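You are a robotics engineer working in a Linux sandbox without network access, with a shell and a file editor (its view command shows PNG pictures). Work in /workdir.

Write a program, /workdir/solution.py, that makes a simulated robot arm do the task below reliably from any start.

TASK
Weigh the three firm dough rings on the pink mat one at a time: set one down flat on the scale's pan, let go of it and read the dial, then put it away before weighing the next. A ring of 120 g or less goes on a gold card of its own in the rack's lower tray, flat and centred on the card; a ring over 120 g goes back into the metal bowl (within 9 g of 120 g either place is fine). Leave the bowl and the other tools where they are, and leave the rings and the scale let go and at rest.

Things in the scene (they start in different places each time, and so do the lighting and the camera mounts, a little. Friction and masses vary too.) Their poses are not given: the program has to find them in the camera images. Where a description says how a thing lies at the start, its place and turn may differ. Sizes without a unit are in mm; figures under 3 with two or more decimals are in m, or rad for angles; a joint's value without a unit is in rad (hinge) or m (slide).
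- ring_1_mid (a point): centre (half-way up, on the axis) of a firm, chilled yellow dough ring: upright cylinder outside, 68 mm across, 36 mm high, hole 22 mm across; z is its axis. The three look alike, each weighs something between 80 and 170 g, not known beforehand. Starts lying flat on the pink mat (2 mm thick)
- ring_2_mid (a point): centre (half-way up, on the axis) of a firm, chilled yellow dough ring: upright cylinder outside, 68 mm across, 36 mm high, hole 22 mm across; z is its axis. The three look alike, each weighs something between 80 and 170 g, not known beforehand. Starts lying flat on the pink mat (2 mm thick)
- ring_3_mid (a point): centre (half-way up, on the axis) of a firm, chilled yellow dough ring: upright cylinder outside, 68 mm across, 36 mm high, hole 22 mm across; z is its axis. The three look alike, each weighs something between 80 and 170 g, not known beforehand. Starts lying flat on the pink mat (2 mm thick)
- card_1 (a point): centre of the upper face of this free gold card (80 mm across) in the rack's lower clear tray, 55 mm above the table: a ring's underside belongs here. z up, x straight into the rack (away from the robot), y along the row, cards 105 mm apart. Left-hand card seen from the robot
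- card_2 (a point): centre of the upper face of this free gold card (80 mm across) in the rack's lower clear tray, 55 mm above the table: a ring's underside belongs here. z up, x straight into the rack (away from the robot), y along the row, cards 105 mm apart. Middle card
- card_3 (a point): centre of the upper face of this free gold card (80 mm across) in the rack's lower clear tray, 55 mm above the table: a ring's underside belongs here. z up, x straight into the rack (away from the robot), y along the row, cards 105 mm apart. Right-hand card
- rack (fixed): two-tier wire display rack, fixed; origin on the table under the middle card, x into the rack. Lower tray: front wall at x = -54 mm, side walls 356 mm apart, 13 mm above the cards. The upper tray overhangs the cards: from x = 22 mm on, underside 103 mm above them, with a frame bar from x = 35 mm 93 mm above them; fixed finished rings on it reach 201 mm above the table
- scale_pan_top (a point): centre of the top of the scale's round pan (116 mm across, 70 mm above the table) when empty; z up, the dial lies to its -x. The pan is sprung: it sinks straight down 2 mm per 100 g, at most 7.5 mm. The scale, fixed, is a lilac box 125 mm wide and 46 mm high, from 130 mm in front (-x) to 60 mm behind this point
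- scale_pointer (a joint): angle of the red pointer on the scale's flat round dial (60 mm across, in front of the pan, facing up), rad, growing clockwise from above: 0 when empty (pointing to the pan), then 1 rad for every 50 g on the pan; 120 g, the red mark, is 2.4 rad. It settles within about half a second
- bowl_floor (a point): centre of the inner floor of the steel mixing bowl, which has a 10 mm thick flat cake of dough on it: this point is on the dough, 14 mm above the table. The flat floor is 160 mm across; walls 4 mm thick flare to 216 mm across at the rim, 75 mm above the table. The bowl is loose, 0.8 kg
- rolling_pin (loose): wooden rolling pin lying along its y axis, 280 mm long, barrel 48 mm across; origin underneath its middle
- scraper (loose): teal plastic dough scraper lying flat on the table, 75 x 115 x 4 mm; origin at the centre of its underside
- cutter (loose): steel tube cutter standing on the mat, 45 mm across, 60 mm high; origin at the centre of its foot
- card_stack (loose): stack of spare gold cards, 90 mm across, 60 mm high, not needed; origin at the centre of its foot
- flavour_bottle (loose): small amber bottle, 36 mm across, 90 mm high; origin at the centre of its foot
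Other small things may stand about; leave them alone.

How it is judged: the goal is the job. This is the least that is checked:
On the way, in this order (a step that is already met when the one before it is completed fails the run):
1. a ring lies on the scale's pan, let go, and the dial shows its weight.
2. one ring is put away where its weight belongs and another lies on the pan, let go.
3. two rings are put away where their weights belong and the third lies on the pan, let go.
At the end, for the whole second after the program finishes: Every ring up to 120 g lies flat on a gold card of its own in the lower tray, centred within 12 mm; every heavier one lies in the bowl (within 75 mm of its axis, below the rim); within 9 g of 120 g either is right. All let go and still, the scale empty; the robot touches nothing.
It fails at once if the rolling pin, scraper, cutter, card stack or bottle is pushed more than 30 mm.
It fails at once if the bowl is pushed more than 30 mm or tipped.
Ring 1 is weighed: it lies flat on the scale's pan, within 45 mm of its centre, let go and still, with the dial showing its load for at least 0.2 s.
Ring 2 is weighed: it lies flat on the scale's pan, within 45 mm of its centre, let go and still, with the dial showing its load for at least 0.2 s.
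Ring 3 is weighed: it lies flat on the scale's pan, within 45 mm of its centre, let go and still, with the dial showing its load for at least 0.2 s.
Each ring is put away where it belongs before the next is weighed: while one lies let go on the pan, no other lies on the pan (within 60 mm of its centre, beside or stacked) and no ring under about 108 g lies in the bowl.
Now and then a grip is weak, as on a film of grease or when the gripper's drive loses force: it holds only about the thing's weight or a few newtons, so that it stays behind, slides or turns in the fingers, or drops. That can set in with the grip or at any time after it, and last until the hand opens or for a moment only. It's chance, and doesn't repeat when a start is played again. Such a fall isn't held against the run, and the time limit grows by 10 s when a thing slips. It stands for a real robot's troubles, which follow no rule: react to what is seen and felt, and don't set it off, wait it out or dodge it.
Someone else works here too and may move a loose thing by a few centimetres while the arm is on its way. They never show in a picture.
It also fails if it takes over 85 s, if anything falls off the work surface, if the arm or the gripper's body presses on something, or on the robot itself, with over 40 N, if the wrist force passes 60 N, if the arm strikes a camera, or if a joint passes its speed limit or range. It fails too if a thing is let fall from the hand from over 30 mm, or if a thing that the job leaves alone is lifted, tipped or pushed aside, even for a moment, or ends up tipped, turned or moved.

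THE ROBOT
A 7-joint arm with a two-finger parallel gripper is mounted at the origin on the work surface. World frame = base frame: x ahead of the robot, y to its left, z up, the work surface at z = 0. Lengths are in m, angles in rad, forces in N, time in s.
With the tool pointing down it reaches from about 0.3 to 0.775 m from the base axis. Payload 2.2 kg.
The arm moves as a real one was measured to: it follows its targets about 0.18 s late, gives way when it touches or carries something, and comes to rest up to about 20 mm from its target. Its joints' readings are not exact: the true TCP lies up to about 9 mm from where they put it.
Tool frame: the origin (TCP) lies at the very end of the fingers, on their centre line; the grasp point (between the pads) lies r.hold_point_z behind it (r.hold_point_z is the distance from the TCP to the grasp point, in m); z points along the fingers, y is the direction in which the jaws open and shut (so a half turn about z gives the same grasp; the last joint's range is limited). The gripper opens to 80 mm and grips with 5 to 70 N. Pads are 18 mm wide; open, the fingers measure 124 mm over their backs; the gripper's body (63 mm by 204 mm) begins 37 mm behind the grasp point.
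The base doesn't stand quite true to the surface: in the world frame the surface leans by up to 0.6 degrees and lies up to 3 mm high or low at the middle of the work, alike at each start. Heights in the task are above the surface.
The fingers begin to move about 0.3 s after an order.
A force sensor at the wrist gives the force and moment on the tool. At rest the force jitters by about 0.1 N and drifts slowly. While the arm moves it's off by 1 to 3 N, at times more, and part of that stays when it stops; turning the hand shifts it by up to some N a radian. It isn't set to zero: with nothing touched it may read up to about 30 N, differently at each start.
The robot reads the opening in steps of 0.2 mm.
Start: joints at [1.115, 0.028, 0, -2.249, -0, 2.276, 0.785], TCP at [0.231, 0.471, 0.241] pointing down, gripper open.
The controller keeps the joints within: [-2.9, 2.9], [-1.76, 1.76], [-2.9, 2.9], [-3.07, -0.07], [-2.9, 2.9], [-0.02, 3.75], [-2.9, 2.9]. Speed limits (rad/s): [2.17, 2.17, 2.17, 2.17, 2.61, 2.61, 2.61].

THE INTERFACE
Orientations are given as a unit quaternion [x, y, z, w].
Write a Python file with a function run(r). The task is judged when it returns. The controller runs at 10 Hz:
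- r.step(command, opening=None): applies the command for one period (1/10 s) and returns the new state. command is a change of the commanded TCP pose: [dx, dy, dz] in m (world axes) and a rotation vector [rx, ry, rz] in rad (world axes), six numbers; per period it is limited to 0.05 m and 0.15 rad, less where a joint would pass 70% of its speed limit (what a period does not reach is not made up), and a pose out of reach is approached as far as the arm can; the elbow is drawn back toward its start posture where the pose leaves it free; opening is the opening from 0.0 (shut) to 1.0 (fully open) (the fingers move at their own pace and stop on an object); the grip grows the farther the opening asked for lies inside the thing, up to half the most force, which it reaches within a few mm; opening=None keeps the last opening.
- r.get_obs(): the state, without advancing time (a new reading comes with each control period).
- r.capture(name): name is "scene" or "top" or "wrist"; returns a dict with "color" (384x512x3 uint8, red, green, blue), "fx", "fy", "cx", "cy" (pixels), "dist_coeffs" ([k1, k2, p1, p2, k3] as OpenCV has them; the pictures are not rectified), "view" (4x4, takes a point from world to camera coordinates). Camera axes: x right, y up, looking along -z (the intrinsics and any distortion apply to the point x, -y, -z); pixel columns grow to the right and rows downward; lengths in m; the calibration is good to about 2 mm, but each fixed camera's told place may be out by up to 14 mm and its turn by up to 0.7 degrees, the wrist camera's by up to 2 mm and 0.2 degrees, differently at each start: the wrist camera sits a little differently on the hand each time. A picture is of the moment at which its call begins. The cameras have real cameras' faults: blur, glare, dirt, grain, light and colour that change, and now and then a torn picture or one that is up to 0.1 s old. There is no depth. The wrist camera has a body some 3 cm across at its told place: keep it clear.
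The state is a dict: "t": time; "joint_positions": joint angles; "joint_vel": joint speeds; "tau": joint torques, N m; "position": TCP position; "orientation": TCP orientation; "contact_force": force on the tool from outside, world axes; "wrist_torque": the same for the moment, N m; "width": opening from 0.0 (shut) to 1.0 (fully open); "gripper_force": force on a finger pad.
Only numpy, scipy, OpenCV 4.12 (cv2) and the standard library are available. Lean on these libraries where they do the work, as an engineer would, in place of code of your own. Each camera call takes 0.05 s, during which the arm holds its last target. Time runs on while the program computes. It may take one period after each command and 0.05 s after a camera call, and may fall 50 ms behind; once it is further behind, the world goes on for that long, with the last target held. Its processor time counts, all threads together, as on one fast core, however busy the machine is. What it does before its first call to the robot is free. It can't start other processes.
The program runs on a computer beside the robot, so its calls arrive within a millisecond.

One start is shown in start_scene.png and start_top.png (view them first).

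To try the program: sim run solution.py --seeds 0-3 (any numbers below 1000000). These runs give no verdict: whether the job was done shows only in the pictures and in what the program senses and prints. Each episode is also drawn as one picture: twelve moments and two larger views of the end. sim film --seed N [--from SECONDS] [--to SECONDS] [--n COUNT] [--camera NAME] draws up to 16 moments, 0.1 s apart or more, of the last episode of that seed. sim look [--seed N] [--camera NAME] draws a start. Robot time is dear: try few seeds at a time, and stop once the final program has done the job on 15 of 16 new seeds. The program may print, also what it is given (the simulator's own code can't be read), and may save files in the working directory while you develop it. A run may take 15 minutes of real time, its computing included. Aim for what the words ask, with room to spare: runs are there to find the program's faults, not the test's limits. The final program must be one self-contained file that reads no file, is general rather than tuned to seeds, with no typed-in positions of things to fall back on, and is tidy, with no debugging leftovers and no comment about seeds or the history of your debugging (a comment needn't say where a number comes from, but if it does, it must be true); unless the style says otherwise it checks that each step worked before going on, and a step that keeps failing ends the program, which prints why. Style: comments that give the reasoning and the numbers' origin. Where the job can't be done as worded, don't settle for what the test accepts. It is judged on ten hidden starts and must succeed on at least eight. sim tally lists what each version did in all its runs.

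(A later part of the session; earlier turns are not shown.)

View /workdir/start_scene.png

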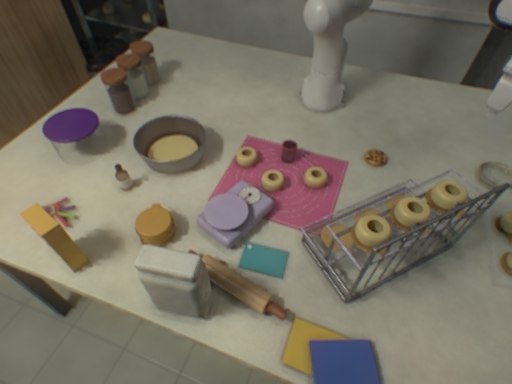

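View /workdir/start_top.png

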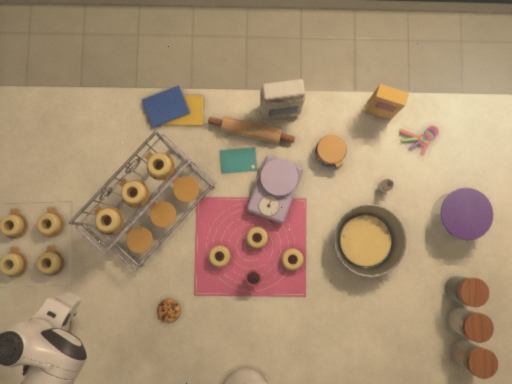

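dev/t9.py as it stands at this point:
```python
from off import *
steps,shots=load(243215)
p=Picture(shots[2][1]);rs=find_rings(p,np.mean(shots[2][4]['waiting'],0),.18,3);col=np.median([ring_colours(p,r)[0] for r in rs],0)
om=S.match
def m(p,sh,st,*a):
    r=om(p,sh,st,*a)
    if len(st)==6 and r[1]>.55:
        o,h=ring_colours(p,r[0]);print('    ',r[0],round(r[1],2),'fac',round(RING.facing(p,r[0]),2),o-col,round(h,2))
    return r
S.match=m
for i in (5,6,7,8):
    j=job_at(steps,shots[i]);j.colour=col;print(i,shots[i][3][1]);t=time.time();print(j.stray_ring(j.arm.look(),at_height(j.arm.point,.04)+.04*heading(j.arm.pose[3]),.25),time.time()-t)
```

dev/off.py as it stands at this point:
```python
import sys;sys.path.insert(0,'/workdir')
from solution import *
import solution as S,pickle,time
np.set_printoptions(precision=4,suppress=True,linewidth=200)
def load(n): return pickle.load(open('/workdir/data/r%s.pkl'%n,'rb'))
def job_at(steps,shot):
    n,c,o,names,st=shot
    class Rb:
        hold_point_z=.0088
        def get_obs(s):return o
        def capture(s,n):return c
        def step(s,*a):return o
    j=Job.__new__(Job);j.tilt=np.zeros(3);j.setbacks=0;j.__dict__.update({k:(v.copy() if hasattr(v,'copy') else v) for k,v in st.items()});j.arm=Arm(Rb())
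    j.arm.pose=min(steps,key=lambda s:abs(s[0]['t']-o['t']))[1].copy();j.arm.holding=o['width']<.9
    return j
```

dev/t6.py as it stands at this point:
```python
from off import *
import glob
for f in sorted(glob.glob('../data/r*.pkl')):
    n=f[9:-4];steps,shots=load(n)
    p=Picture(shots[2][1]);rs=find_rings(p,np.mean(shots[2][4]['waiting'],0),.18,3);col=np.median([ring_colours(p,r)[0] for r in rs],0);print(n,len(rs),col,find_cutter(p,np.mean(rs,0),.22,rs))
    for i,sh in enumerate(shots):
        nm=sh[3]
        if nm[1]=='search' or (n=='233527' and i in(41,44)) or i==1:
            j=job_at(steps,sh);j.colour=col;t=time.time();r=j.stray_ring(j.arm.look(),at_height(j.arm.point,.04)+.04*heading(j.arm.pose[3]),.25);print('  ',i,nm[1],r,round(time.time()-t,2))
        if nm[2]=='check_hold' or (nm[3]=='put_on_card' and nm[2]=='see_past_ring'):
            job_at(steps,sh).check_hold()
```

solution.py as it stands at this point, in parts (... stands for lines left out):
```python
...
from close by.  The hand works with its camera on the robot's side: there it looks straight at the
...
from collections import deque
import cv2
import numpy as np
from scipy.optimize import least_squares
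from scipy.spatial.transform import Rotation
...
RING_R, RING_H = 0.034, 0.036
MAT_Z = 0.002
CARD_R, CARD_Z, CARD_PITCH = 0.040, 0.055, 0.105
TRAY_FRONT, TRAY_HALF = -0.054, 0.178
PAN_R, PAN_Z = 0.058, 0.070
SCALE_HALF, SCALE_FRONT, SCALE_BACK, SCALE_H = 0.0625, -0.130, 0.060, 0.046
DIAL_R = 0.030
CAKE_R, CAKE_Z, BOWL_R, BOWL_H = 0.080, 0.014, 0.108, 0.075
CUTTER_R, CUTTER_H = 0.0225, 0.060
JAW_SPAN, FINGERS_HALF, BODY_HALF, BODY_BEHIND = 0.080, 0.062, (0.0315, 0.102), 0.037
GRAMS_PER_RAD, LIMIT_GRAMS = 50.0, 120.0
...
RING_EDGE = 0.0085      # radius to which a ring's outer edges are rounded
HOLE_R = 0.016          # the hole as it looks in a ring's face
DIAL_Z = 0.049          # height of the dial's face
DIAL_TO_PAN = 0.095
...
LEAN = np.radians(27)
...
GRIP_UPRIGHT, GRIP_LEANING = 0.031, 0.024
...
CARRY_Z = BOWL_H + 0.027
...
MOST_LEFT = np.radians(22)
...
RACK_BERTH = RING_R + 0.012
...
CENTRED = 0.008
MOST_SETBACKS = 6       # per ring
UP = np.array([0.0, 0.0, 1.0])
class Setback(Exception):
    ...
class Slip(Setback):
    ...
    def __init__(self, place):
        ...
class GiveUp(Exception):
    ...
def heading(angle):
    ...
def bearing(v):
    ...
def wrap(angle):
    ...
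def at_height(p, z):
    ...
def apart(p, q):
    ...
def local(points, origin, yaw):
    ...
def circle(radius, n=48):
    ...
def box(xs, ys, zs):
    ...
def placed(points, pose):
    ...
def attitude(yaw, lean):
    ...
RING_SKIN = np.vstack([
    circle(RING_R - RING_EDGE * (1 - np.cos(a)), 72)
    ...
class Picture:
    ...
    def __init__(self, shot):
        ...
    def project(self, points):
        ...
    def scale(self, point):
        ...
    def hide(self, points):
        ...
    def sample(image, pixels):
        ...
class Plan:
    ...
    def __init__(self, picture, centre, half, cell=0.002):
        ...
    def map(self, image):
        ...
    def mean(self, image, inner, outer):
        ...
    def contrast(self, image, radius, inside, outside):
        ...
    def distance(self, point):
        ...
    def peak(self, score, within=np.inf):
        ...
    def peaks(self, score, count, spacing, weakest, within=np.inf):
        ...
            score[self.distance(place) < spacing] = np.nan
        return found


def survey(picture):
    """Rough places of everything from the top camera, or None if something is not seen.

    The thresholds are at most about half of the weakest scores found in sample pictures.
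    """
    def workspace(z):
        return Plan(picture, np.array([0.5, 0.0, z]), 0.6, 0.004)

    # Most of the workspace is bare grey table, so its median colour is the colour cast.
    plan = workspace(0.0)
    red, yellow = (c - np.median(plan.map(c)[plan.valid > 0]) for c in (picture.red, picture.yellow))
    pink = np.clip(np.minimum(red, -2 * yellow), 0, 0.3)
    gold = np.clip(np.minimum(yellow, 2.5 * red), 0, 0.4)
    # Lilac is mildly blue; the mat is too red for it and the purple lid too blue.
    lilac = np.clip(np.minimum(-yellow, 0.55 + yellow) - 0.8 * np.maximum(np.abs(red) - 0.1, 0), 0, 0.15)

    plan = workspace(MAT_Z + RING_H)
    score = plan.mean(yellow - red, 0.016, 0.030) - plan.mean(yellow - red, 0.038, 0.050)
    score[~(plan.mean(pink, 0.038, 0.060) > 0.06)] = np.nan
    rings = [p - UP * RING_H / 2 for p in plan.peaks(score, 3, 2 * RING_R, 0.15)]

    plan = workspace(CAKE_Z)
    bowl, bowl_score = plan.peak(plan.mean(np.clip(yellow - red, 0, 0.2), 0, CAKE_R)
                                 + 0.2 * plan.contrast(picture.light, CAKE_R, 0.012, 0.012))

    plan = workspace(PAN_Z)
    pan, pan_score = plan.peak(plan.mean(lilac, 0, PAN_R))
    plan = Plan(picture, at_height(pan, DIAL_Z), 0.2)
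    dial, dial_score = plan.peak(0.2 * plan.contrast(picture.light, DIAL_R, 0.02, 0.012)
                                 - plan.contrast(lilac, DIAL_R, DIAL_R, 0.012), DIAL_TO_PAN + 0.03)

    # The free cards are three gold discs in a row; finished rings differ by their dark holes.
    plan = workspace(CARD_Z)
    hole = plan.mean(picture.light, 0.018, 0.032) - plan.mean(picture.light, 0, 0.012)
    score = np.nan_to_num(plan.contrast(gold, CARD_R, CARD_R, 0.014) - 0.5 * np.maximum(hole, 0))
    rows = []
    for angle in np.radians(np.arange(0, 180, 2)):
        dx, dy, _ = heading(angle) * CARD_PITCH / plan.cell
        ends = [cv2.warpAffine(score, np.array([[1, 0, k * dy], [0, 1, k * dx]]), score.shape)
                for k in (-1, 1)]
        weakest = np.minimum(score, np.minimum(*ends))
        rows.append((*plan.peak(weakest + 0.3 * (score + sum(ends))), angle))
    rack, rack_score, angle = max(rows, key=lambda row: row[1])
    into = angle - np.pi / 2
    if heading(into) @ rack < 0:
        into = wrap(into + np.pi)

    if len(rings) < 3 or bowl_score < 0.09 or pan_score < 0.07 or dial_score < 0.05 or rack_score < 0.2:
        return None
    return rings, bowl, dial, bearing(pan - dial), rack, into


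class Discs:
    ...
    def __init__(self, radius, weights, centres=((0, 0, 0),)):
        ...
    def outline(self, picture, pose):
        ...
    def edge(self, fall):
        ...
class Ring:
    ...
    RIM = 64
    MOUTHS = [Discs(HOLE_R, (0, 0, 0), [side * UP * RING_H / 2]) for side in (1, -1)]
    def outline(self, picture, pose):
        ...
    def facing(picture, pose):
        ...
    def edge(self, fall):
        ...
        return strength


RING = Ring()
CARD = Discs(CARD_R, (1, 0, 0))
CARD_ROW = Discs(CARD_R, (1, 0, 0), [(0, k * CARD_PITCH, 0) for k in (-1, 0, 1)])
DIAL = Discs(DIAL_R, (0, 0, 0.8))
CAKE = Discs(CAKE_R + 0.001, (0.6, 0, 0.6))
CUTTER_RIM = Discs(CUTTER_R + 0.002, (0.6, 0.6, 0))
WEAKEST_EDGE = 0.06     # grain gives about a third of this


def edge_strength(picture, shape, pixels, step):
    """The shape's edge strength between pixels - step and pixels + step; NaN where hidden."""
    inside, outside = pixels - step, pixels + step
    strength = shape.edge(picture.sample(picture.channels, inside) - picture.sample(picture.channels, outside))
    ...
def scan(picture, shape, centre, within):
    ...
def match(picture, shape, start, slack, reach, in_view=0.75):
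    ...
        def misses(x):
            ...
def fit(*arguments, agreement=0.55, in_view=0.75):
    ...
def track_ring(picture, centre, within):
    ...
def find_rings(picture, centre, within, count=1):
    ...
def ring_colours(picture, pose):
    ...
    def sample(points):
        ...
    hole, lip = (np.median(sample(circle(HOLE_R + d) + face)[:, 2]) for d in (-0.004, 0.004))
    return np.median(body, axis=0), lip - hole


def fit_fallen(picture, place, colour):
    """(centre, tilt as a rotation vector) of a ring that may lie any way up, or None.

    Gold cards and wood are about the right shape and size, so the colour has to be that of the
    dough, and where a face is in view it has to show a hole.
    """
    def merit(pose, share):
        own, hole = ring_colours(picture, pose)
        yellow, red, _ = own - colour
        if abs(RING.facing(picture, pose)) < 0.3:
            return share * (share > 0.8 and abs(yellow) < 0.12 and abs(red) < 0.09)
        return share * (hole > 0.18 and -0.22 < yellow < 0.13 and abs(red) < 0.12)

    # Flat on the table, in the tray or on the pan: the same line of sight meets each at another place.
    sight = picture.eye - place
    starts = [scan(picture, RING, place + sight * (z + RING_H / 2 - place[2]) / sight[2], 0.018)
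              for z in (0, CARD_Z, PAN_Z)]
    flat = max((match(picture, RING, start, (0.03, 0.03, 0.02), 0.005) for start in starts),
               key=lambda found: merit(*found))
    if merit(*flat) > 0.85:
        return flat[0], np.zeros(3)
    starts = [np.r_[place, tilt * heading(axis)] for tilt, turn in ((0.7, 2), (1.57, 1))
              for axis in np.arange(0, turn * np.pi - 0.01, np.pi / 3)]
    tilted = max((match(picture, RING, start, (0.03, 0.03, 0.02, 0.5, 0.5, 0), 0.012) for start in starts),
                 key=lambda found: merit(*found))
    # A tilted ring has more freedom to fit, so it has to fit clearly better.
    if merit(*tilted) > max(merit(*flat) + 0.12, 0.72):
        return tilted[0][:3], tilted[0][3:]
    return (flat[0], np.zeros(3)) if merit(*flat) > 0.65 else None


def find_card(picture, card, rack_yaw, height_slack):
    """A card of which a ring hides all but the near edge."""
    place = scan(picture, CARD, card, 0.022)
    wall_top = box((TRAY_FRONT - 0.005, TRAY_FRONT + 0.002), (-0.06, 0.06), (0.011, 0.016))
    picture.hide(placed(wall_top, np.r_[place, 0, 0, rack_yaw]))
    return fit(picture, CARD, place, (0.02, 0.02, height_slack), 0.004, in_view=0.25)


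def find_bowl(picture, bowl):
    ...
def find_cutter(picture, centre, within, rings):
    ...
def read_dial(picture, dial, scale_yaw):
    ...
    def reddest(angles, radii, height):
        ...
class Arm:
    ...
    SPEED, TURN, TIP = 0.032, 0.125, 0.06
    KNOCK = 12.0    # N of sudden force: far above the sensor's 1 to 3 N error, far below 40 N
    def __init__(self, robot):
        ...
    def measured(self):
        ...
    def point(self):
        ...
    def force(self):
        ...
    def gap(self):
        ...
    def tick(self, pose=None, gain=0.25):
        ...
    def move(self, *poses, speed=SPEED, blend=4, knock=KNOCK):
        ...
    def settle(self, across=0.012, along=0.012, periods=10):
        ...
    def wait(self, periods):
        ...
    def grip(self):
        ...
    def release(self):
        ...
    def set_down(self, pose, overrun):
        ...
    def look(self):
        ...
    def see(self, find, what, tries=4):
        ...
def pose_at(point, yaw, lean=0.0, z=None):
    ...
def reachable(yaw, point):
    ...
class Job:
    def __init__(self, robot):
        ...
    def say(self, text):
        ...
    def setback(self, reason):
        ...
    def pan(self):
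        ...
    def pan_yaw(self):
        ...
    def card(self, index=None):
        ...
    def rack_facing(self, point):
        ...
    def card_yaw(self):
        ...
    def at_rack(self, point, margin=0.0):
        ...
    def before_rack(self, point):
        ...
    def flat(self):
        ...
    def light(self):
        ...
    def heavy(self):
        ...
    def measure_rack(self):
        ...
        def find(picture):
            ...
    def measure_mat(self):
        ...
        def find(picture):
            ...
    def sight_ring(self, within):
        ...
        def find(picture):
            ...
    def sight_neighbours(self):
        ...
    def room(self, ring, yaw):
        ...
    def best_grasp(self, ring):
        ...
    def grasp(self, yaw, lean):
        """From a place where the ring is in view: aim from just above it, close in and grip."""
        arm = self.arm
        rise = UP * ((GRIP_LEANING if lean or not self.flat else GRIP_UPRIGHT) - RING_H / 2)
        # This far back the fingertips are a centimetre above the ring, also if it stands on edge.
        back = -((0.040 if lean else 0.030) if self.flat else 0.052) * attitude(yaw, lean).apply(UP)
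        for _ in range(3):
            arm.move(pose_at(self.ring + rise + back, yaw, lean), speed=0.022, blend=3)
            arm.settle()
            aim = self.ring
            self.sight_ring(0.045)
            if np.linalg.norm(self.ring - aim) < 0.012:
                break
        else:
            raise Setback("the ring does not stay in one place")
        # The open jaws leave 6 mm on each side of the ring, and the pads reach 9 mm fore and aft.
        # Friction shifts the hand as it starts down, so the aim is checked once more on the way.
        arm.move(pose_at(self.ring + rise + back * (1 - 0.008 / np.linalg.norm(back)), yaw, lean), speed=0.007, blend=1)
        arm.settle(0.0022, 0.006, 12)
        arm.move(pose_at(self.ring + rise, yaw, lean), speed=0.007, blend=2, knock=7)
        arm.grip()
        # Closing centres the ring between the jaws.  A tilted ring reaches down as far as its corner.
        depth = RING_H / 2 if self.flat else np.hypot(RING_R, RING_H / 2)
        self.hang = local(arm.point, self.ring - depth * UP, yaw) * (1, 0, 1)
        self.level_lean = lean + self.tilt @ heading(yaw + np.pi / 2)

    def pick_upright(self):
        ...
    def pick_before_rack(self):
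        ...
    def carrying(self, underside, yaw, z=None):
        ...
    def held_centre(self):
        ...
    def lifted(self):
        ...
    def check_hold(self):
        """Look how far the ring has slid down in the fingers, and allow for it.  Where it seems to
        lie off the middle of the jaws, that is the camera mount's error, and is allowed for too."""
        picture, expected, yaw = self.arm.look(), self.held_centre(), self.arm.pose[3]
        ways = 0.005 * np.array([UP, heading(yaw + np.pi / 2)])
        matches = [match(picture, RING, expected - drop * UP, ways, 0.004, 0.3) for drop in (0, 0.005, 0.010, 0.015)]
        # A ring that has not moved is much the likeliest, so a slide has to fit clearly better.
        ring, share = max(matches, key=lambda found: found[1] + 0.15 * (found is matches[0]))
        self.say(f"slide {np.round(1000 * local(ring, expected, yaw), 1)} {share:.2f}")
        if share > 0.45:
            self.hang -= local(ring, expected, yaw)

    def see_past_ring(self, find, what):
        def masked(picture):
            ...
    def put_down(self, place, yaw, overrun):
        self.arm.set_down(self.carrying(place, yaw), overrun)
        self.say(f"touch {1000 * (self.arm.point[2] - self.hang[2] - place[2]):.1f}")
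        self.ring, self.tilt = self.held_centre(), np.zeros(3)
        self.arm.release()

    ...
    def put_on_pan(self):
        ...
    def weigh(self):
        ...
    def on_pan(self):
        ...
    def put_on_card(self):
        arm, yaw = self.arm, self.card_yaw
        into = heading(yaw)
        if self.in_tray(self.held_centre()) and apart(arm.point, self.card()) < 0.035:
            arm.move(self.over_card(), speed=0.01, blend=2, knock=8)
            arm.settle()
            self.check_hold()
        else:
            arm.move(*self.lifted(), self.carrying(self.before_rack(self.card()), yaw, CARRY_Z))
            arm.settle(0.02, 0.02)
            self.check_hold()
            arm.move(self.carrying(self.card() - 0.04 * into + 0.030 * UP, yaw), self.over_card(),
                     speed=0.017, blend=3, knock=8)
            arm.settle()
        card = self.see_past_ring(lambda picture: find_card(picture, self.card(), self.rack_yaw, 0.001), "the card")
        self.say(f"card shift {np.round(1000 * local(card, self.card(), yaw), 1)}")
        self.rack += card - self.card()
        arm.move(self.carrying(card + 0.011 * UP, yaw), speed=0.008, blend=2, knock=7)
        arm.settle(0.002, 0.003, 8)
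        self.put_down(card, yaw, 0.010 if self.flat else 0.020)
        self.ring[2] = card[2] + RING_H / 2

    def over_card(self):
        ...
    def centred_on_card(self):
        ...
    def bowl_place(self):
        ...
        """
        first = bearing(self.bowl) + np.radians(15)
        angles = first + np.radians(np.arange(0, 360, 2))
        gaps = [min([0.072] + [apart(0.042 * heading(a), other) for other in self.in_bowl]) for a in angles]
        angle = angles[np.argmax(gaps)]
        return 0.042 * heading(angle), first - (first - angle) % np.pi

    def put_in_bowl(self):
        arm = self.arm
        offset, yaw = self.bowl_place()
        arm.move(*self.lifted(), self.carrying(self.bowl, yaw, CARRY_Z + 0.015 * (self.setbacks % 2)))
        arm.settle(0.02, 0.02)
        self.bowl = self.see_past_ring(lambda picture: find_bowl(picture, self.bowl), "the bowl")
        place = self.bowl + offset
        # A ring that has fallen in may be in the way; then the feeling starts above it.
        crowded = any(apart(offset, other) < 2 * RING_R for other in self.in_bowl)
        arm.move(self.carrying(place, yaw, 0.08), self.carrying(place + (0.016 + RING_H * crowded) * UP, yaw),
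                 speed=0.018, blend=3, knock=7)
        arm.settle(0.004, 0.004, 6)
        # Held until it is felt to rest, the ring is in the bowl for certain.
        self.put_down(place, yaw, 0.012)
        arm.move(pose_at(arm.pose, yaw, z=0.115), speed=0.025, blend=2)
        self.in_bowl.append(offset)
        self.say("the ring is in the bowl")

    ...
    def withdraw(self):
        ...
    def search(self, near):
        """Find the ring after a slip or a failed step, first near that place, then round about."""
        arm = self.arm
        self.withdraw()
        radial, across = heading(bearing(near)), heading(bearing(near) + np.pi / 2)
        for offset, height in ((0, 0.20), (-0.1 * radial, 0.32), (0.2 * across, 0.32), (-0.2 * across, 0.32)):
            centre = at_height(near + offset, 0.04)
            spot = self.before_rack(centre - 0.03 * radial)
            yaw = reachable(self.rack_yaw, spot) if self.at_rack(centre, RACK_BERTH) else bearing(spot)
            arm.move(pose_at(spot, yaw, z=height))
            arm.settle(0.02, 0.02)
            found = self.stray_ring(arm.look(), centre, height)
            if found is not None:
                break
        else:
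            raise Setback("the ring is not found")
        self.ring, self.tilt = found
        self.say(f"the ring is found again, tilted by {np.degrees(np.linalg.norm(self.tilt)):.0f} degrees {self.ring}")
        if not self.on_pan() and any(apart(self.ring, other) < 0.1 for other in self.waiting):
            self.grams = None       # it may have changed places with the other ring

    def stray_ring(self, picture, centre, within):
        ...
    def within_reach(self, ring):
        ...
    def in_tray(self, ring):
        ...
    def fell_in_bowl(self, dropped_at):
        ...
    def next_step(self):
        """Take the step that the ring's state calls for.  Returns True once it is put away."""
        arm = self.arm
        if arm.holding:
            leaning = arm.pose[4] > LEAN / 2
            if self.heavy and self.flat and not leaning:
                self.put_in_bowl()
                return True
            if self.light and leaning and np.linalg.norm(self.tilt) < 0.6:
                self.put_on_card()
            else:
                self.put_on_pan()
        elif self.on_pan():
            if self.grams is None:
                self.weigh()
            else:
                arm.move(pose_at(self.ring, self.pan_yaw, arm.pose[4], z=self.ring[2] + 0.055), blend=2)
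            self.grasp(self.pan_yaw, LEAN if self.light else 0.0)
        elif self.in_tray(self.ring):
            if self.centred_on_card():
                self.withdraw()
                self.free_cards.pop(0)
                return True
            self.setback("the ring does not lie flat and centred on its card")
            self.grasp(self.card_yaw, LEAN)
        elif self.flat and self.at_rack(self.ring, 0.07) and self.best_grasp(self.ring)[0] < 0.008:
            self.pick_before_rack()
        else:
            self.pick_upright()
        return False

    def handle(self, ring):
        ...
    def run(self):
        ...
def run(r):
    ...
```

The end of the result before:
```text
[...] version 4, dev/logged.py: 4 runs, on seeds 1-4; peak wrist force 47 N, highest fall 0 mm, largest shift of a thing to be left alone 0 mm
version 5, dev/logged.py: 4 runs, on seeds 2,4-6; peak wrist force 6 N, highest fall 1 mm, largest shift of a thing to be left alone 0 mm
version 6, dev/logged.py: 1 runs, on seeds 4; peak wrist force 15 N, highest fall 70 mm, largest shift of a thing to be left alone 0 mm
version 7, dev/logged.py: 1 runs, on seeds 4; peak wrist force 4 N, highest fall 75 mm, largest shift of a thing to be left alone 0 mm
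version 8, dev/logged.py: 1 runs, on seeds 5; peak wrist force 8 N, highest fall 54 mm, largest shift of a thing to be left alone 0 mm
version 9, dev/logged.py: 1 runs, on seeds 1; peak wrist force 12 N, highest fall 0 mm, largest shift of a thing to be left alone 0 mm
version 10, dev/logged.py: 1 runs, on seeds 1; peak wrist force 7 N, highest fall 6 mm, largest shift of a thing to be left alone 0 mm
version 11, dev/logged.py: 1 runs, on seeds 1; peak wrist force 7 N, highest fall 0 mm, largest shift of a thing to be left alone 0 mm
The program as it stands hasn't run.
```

```bash
cd /workdir && python3 - <<'E'
s=open('solution.py').read()
def rep(a,b):
    global s
    assert s.count(a)==1,a
    s=s.replace(a,b)
rep('''    Gold cards and wood are about the right shape and size, so the colour has to be that of the
    dough, and where a face is in view it has to show a hole.
''','''    Gold cards and wood are about the right shape and size, so the ring has to show its hole or,
    when seen from the side, nearly all its outline and very nearly the colour of the dough.
''')
rep('''        if abs(RING.facing(picture, pose)) < 0.3:
            return share * (share > 0.8 and abs(yellow) < 0.12 and abs(red) < 0.09)
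        return share * (hole > 0.18 and -0.22 < yellow < 0.13 and abs(red) < 0.12)
''','''        facing = abs(RING.facing(picture, pose))
        by_hole = facing > 0.3 and hole > 0.18 and -0.22 < yellow < 0.13 and abs(red) < 0.12
        by_side = facing < 0.6 and share > 0.82 and abs(yellow) < 0.12 and abs(red) < 0.09
        return share * (by_hole or by_side)
''')
rep('''        self.say(f"slide {np.round(1000 * local(ring, expected, yaw), 1)} {share:.2f}")
''','')
rep('''        self.say(f"touch {1000 * (self.arm.point[2] - self.hang[2] - place[2]):.1f}")
''','')
rep('''        self.say(f"card shift {np.round(1000 * local(card, self.card(), yaw), 1)}")
''','')
rep(' degrees {self.ring}")',' degrees")')
open('solution.py','w').write(s)
E
cd dev; python3 t9.py | grep -v '^   '; python3 t6.py | md5sum; python3 t6.py | grep -c None; python3 t6.py | grep -E ' see '
cat > t10.py <<'E'
from off import *
import glob
res={};cut={};gr=[]
for f in sorted(glob.glob('../data/r*.pkl')):
    n=f[9:-4];steps,shots=load(n)
    j=job_at(steps,shots[2]);p=j.arm.look()
    # grain: edge strength everywhere, median
    px=np.random.default_rng(0).uniform([20,20],[490,200],(400,2))[:,None]+np.arange(-5,5,.5)[None,:,None]*np.array([1,0])
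    gr.append([np.nanmedian(np.nanmax(edge_strength(p,sh,px,np.array([2.,0])),axis=1)) for sh in (RING,CARD)])
    for sh in shots:
        if sh[3][3]=='put_in_bowl' or sh[3][4]=='put_in_bowl':
            j=job_at(steps,sh);p=j.arm.look()
            try: p.hide(1.1*RING_SKIN+j.held_centre())
            except Exception: continue
            b=find_bowl(p,j.bowl)
            if b is None: continue
            for d in (-.001,0,.001,.002,.003):
                res.setdefault(d,[]).append(match(p,Discs(CAKE_R+d,(.6,0,.6)),at_height(b,.014),(.02,.02,0),.005,.4)[1])
    j=job_at(steps,shots[2]);p=j.arm.look();rs=find_rings(p,np.mean(j.waiting,0),.18,3);c=find_cutter(p,np.mean(rs,0),.22,rs)
    for d in (0,.001,.002,.003): cut.setdefault(d,[]).append(match(p,Discs(CUTTER_R+d,(.6,.6,0)),c,(.02,.02,0),.004,.5)[1])
print(np.array(gr).T);print({k:np.mean(v).round(2) for k,v in res.items()},{k:np.mean(v).round(2) for k,v in cut.items()})
E
python3 t10.py 2>&1 | tail -5; cd ..; python3 -m pyflakes solution.py; awk 'length>110' solution.py | wc -l;  awk 'length>120' solution.py; for c in $(grep -oE '\b[A-Z][A-Z_]{2,}\b' solution.py | sort | uniq -c | awk '$1==1{print $2}'); do echo $c; done
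```

```text
5 search
(array([0.4645, 0.0886, 0.0324]), array([0.0158, 1.5581, 0.    ])) 0.18106484413146973
6 search
(array([0.4716, 0.0831, 0.0274]), array([0.0377, 1.5751, 0.    ])) 0.16565251350402832
7 search
(array([0.4711, 0.0849, 0.0303]), array([0.0634, 1.6012, 0.    ])) 0.15749597549438477
8 search
(array([0.4633, 0.0862, 0.02  ]), array([0.1891, 1.1915, 0.    ])) 0.18736815452575684
ff8527c1224ed240b98af2fa0068c9c2  -
15
   1 see None 0.18
   1 see (array([0.4903, 0.1155, 0.0151]), array([0., 0., 0.])) 0.19
   1 see None 0.04
   1 see None 0.6
   1 see None 0.05
   41 see None 0.17
   1 see None 0.17
   1 see None 0.19
   1 see None 0.04
   1 see None 0.64
   1 see None 0.05
   1 see None 0.05
   1 see None 0.18
   1 see None 0.03
   1 see None 0.04
[[0.0057 0.0096 0.0092 0.0104 0.0114 0.0102 0.012  0.0106 0.0114 0.011  0.0111 0.0097 0.0082 0.0091]
 [0.0028 0.006  0.0054 0.0045 0.0042 0.0056 0.0081 0.004  0.0037 0.0043 0.0042 0.0052 0.0049 0.0052]]
{-0.001: np.float64(0.5), 0: np.float64(0.77), 0.001: np.float64(0.89), 0.002: np.float64(0.7), 0.003: np.float64(0.53)} {0: np.float64(0.5), 0.001: np.float64(0.62), 0.002: np.float64(0.98), 0.003: np.float64(0.63)}
14
BORDER_CONSTANT
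INTER_LINEAR
```

```bash
cd /workdir && python3 - <<'E'
s=open('solution.py').read()
def rep(a,b):
    global s
    assert s.count(a)==1,a
    s=s.replace(a,b)
rep('''    The thresholds are at most about half of the weakest scores found in sample pictures.
''','''    Each thing is the best match for its colour and size; the lowest scores that are accepted only
    serve to reject a spoilt picture.
''')
rep('''CAKE = Discs(''','''# In wrist pictures these two outlines fit best 1 and 2 mm outside the stated radii.
CAKE = Discs(''')
rep("# grain gives about a third of this","# on a plain surface grain gives about 0.01")
rep("the fingertips are a centimetre above the ring,","the fingertips are over 10 mm above the ring,")
rep('''    """A card of which a ring hides all but the near edge."""
''','''    """A card of which a ring hides all but the near edge; the tray's front wall is masked out,
    because its top makes a second edge there."""
''')
open('solution.py','w').write(s)
E
sim run solution.py --seeds 100-103; ls -t pics | head; cat dev/ends.py
```

```text
seed 100: ran (61.9 s, 0.2 s of it while the program computed)
  peaks (forces smoothed over 0.04 s; joint_speed as a share of its limit): {'wrist_N': 7.97, 'joint_speed': 0.63}
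  printed:
     13.8 s  the ring weighs 139 g
     21.6 s  the ring is in the bowl
     31.4 s  the ring weighs 116 g
     41.6 s  the ring lies 2 mm from its card's centre
     51.8 s  the ring weighs 157 g
     59.8 s  the ring is in the bowl
     60.6 s  all three rings are weighed and put away
seed 101: ran (65.41 s, 0.21 s of it while the program computed)
  peaks (forces smoothed over 0.04 s; joint_speed as a share of its limit): {'wrist_N': 4.4, 'joint_speed': 0.59}
  printed:
     13.4 s  the ring weighs 103 g
     23.3 s  the ring lies 1 mm from its card's centre
     33.3 s  the ring weighs 91 g
     43.4 s  the ring lies 1 mm from its card's centre
     53.2 s  the ring weighs 92 g
     62.9 s  the ring lies 4 mm from its card's centre
     64.1 s  all three rings are weighed and put away
seed 102: ran (65.3 s, 0.2 s of it while the program computed)
  peaks (forces smoothed over 0.04 s; joint_speed as a share of its limit): {'wrist_N': 5.17, 'joint_speed': 0.68}; upsets: ['ring_1 was moved 26 mm at 3.9 s']
  printed:
     13.2 s  the ring weighs 99 g
     23.2 s  the ring lies 2 mm from its card's centre
     32.6 s  the ring weighs 116 g
     42.6 s  the ring lies 1 mm from its card's centre
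     53.2 s  the ring weighs 105 g
     62.8 s  the ring lies 2 mm from its card's centre
     64.0 s  all three rings are weighed and put away
seed 103: ran (63.46 s, 0.21 s of it while the program computed)
  peaks (forces smoothed over 0.04 s; joint_speed as a share of its limit): {'wrist_N': 6.13, 'joint_speed': 0.65}; upsets: ['ring_1 was moved 18 mm at 4.3 s']
  printed:
     13.8 s  the ring weighs 95 g
     23.9 s  the ring lies 3 mm from its card's centre
     33.6 s  the ring weighs 167 g
     41.1 s  the ring is in the bowl
     50.9 s  the ring weighs 97 g
     61.0 s  the ring lies 2 mm from its card's centre
     62.2 s  all three rings are weighed and put away
seed 100 drawn, picture: /workdir/pics/film_21_100.png
seed 101 drawn, picture: /workdir/pics/film_21_101.png
seed 102 drawn, picture: /workdir/pics/film_21_102.png
seed 103 drawn, picture: /workdir/pics/film_21_103.png
4 run
film_21_103.png
film_21_102.png
film_21_101.png
film_21_100.png
m.png
film_17_1.png
film_16_1.png
part_1_1.png
film_15_1.png
film_14_5.png
import sys,cv2,numpy as np
ims=[]
for f in sys.argv[1:]:
    a=cv2.imread('/workdir/pics/film_%s.png'%f);t=cv2.resize(a[675+70:675+350,600+70:600+510],None,fx=1.6,fy=1.6,interpolation=cv2.INTER_CUBIC);w=cv2.resize(a[675:,:600],(298,224))
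    t=np.hstack([t,np.vstack([w,cv2.resize(a[450:675,900:],(298,224))])]);cv2.putText(t,f,(5,25),0,.9,(0,0,255),2);ims.append(t)
ims+=[ims[0]*0]*(len(ims)%2);cv2.imwrite('/workdir/pics/m.png',np.vstack([np.hstack(ims[i:i+2]) for i in range(0,len(ims),2)]))
```

```bash
cd /workdir && python3 dev/ends.py 21_100 21_101 21_102 21_103
```

View /workdir/pics/m.png

View /workdir/pics/film_21_101.png

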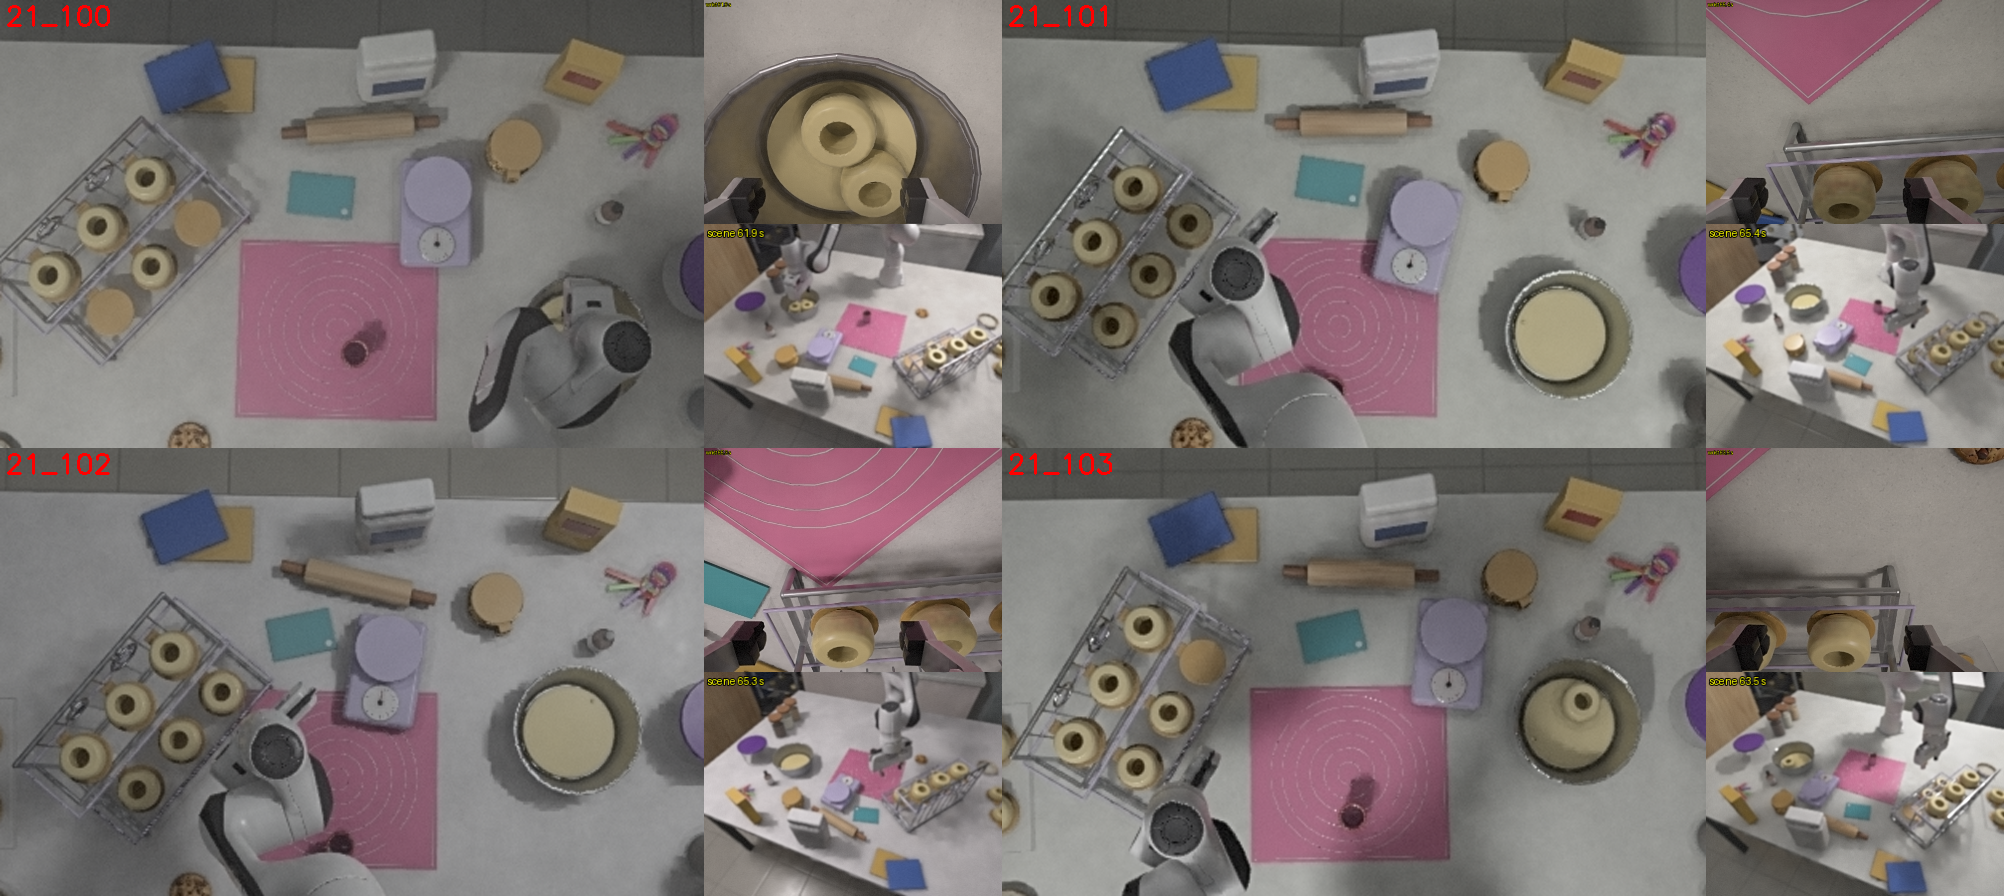

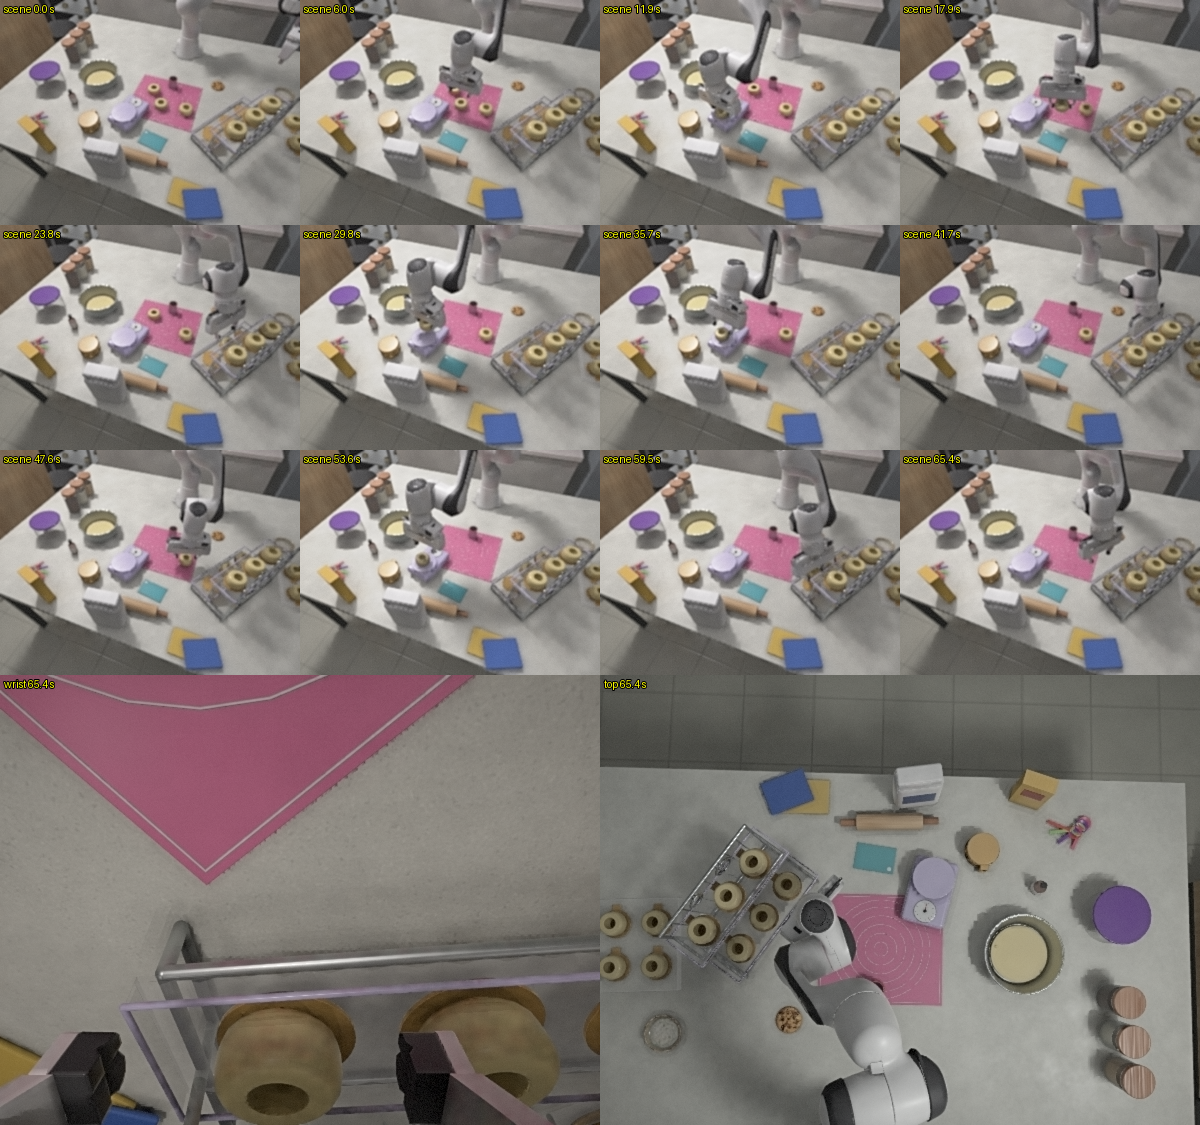

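```bash
cd /workdir && sim run solution.py --seeds 104-109 | grep -v drawn; python3 dev/ends.py 21_104 21_105 21_106 21_107 21_108 21_109
```

View /workdir/pics/m.png

```text
seed 104: ran (59.54 s, 0.24 s of it while the program computed)
  peaks (forces smoothed over 0.04 s; joint_speed as a share of its limit): {'wrist_N': 7.91, 'joint_speed': 0.6}
  printed:
     13.6 s  the ring weighs 114 g
     23.4 s  the ring lies 3 mm from its card's centre
     33.3 s  the ring weighs 162 g
     40.6 s  the ring is in the bowl
     49.6 s  the ring weighs 123 g
     57.4 s  the ring is in the bowl
     58.2 s  all three rings are weighed and put away
seed 105: ran (64.1 s, 0.25 s of it while the program computed)
  peaks (forces smoothed over 0.04 s; joint_speed as a share of its limit): {'wrist_N': 8.07, 'joint_speed': 0.71}; upsets: ['ring_1 was moved 29 mm at 5.2 s']
  printed:
     13.4 s  the ring weighs 98 g
     23.4 s  the ring lies 3 mm from its card's centre
     33.5 s  the ring weighs 155 g
     41.0 s  the ring is in the bowl
     51.0 s  the ring weighs 111 g
     61.3 s  the ring lies 2 mm from its card's centre
     62.8 s  all three rings are weighed and put away
seed 106: ran (2.78 s, 1.18 s of it while the program computed)
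  peaks (forces smoothed over 0.04 s; joint_speed as a share of its limit): {'wrist_N': 0.04, 'joint_speed': 0.0}
  printed:
    Stopped: the top camera does not show three rings, scale, bowl and cards
seed 107: ran (66.93 s, 0.23 s of it while the program computed)
  peaks (forces smoothed over 0.04 s; joint_speed as a share of its limit): {'wrist_N': 5.8, 'joint_speed': 0.62}
  printed:
     13.5 s  the ring weighs 113 g
     23.3 s  the ring lies 3 mm from its card's centre
     29.1 s  the ring slipped from the fingers
     31.0 s  the ring is found again, tilted by 0 degrees
     39.8 s  the ring weighs 123 g
     47.5 s  the ring is in the bowl
     56.9 s  the ring weighs 121 g
     64.9 s  the ring is in the bowl
     65.6 s  all three rings are weighed and put away
seed 108: ran (61.75 s, 0.25 s of it while the program computed)
  peaks (forces smoothed over 0.04 s; joint_speed as a share of its limit): {'wrist_N': 7.63, 'joint_speed': 0.64}; upsets: ['ring_1 was moved 27 mm at 5.3 s']
  printed:
     13.8 s  the ring weighs 122 g
     21.7 s  the ring is in the bowl
     31.1 s  the ring weighs 134 g
     39.1 s  the ring is in the bowl
     49.0 s  the ring weighs 97 g
     59.2 s  the ring lies 2 mm from its card's centre
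     60.5 s  all three rings are weighed and put away
seed 109: ran (67.43 s, 0.23 s of it while the program computed)
  peaks (forces smoothed over 0.04 s; joint_speed as a share of its limit): {'wrist_N': 6.69, 'joint_speed': 0.65}
  printed:
      9.2 s  the ring slipped from the fingers
     11.1 s  the ring is found again, tilted by 0 degrees
     20.1 s  the ring weighs 159 g
     28.0 s  the ring is in the bowl
     37.1 s  the ring weighs 114 g
     47.3 s  the ring lies 1 mm from its card's centre
     57.5 s  the ring weighs 121 g
     65.3 s  the ring is in the bowl
     66.1 s  all three rings are weighed and put away
6 run
[ WARN:0@0.007] global loadsave.cpp:275 findDecoder imread_('/workdir/pics/film_21_104.png'): can't open/read file: check file path/integrity
Traceback (most recent call last):
  File "/workdir/dev/ends.py", line 4, in <module>
    a=cv2.imread('/workdir/pics/film_%s.png'%f);t=cv2.resize(a[675+70:675+350,600+70:600+510],None,fx=1.6,fy=1.6,interpolation=cv2.INTER_CUBIC);w=cv2.resize(a[675:,:600],(298,224))
                                                             ~^^^^^^^^^^^^^^^^^^^^^^^^^^^^^^^
TypeError: 'NoneType' object is not subscriptable
```

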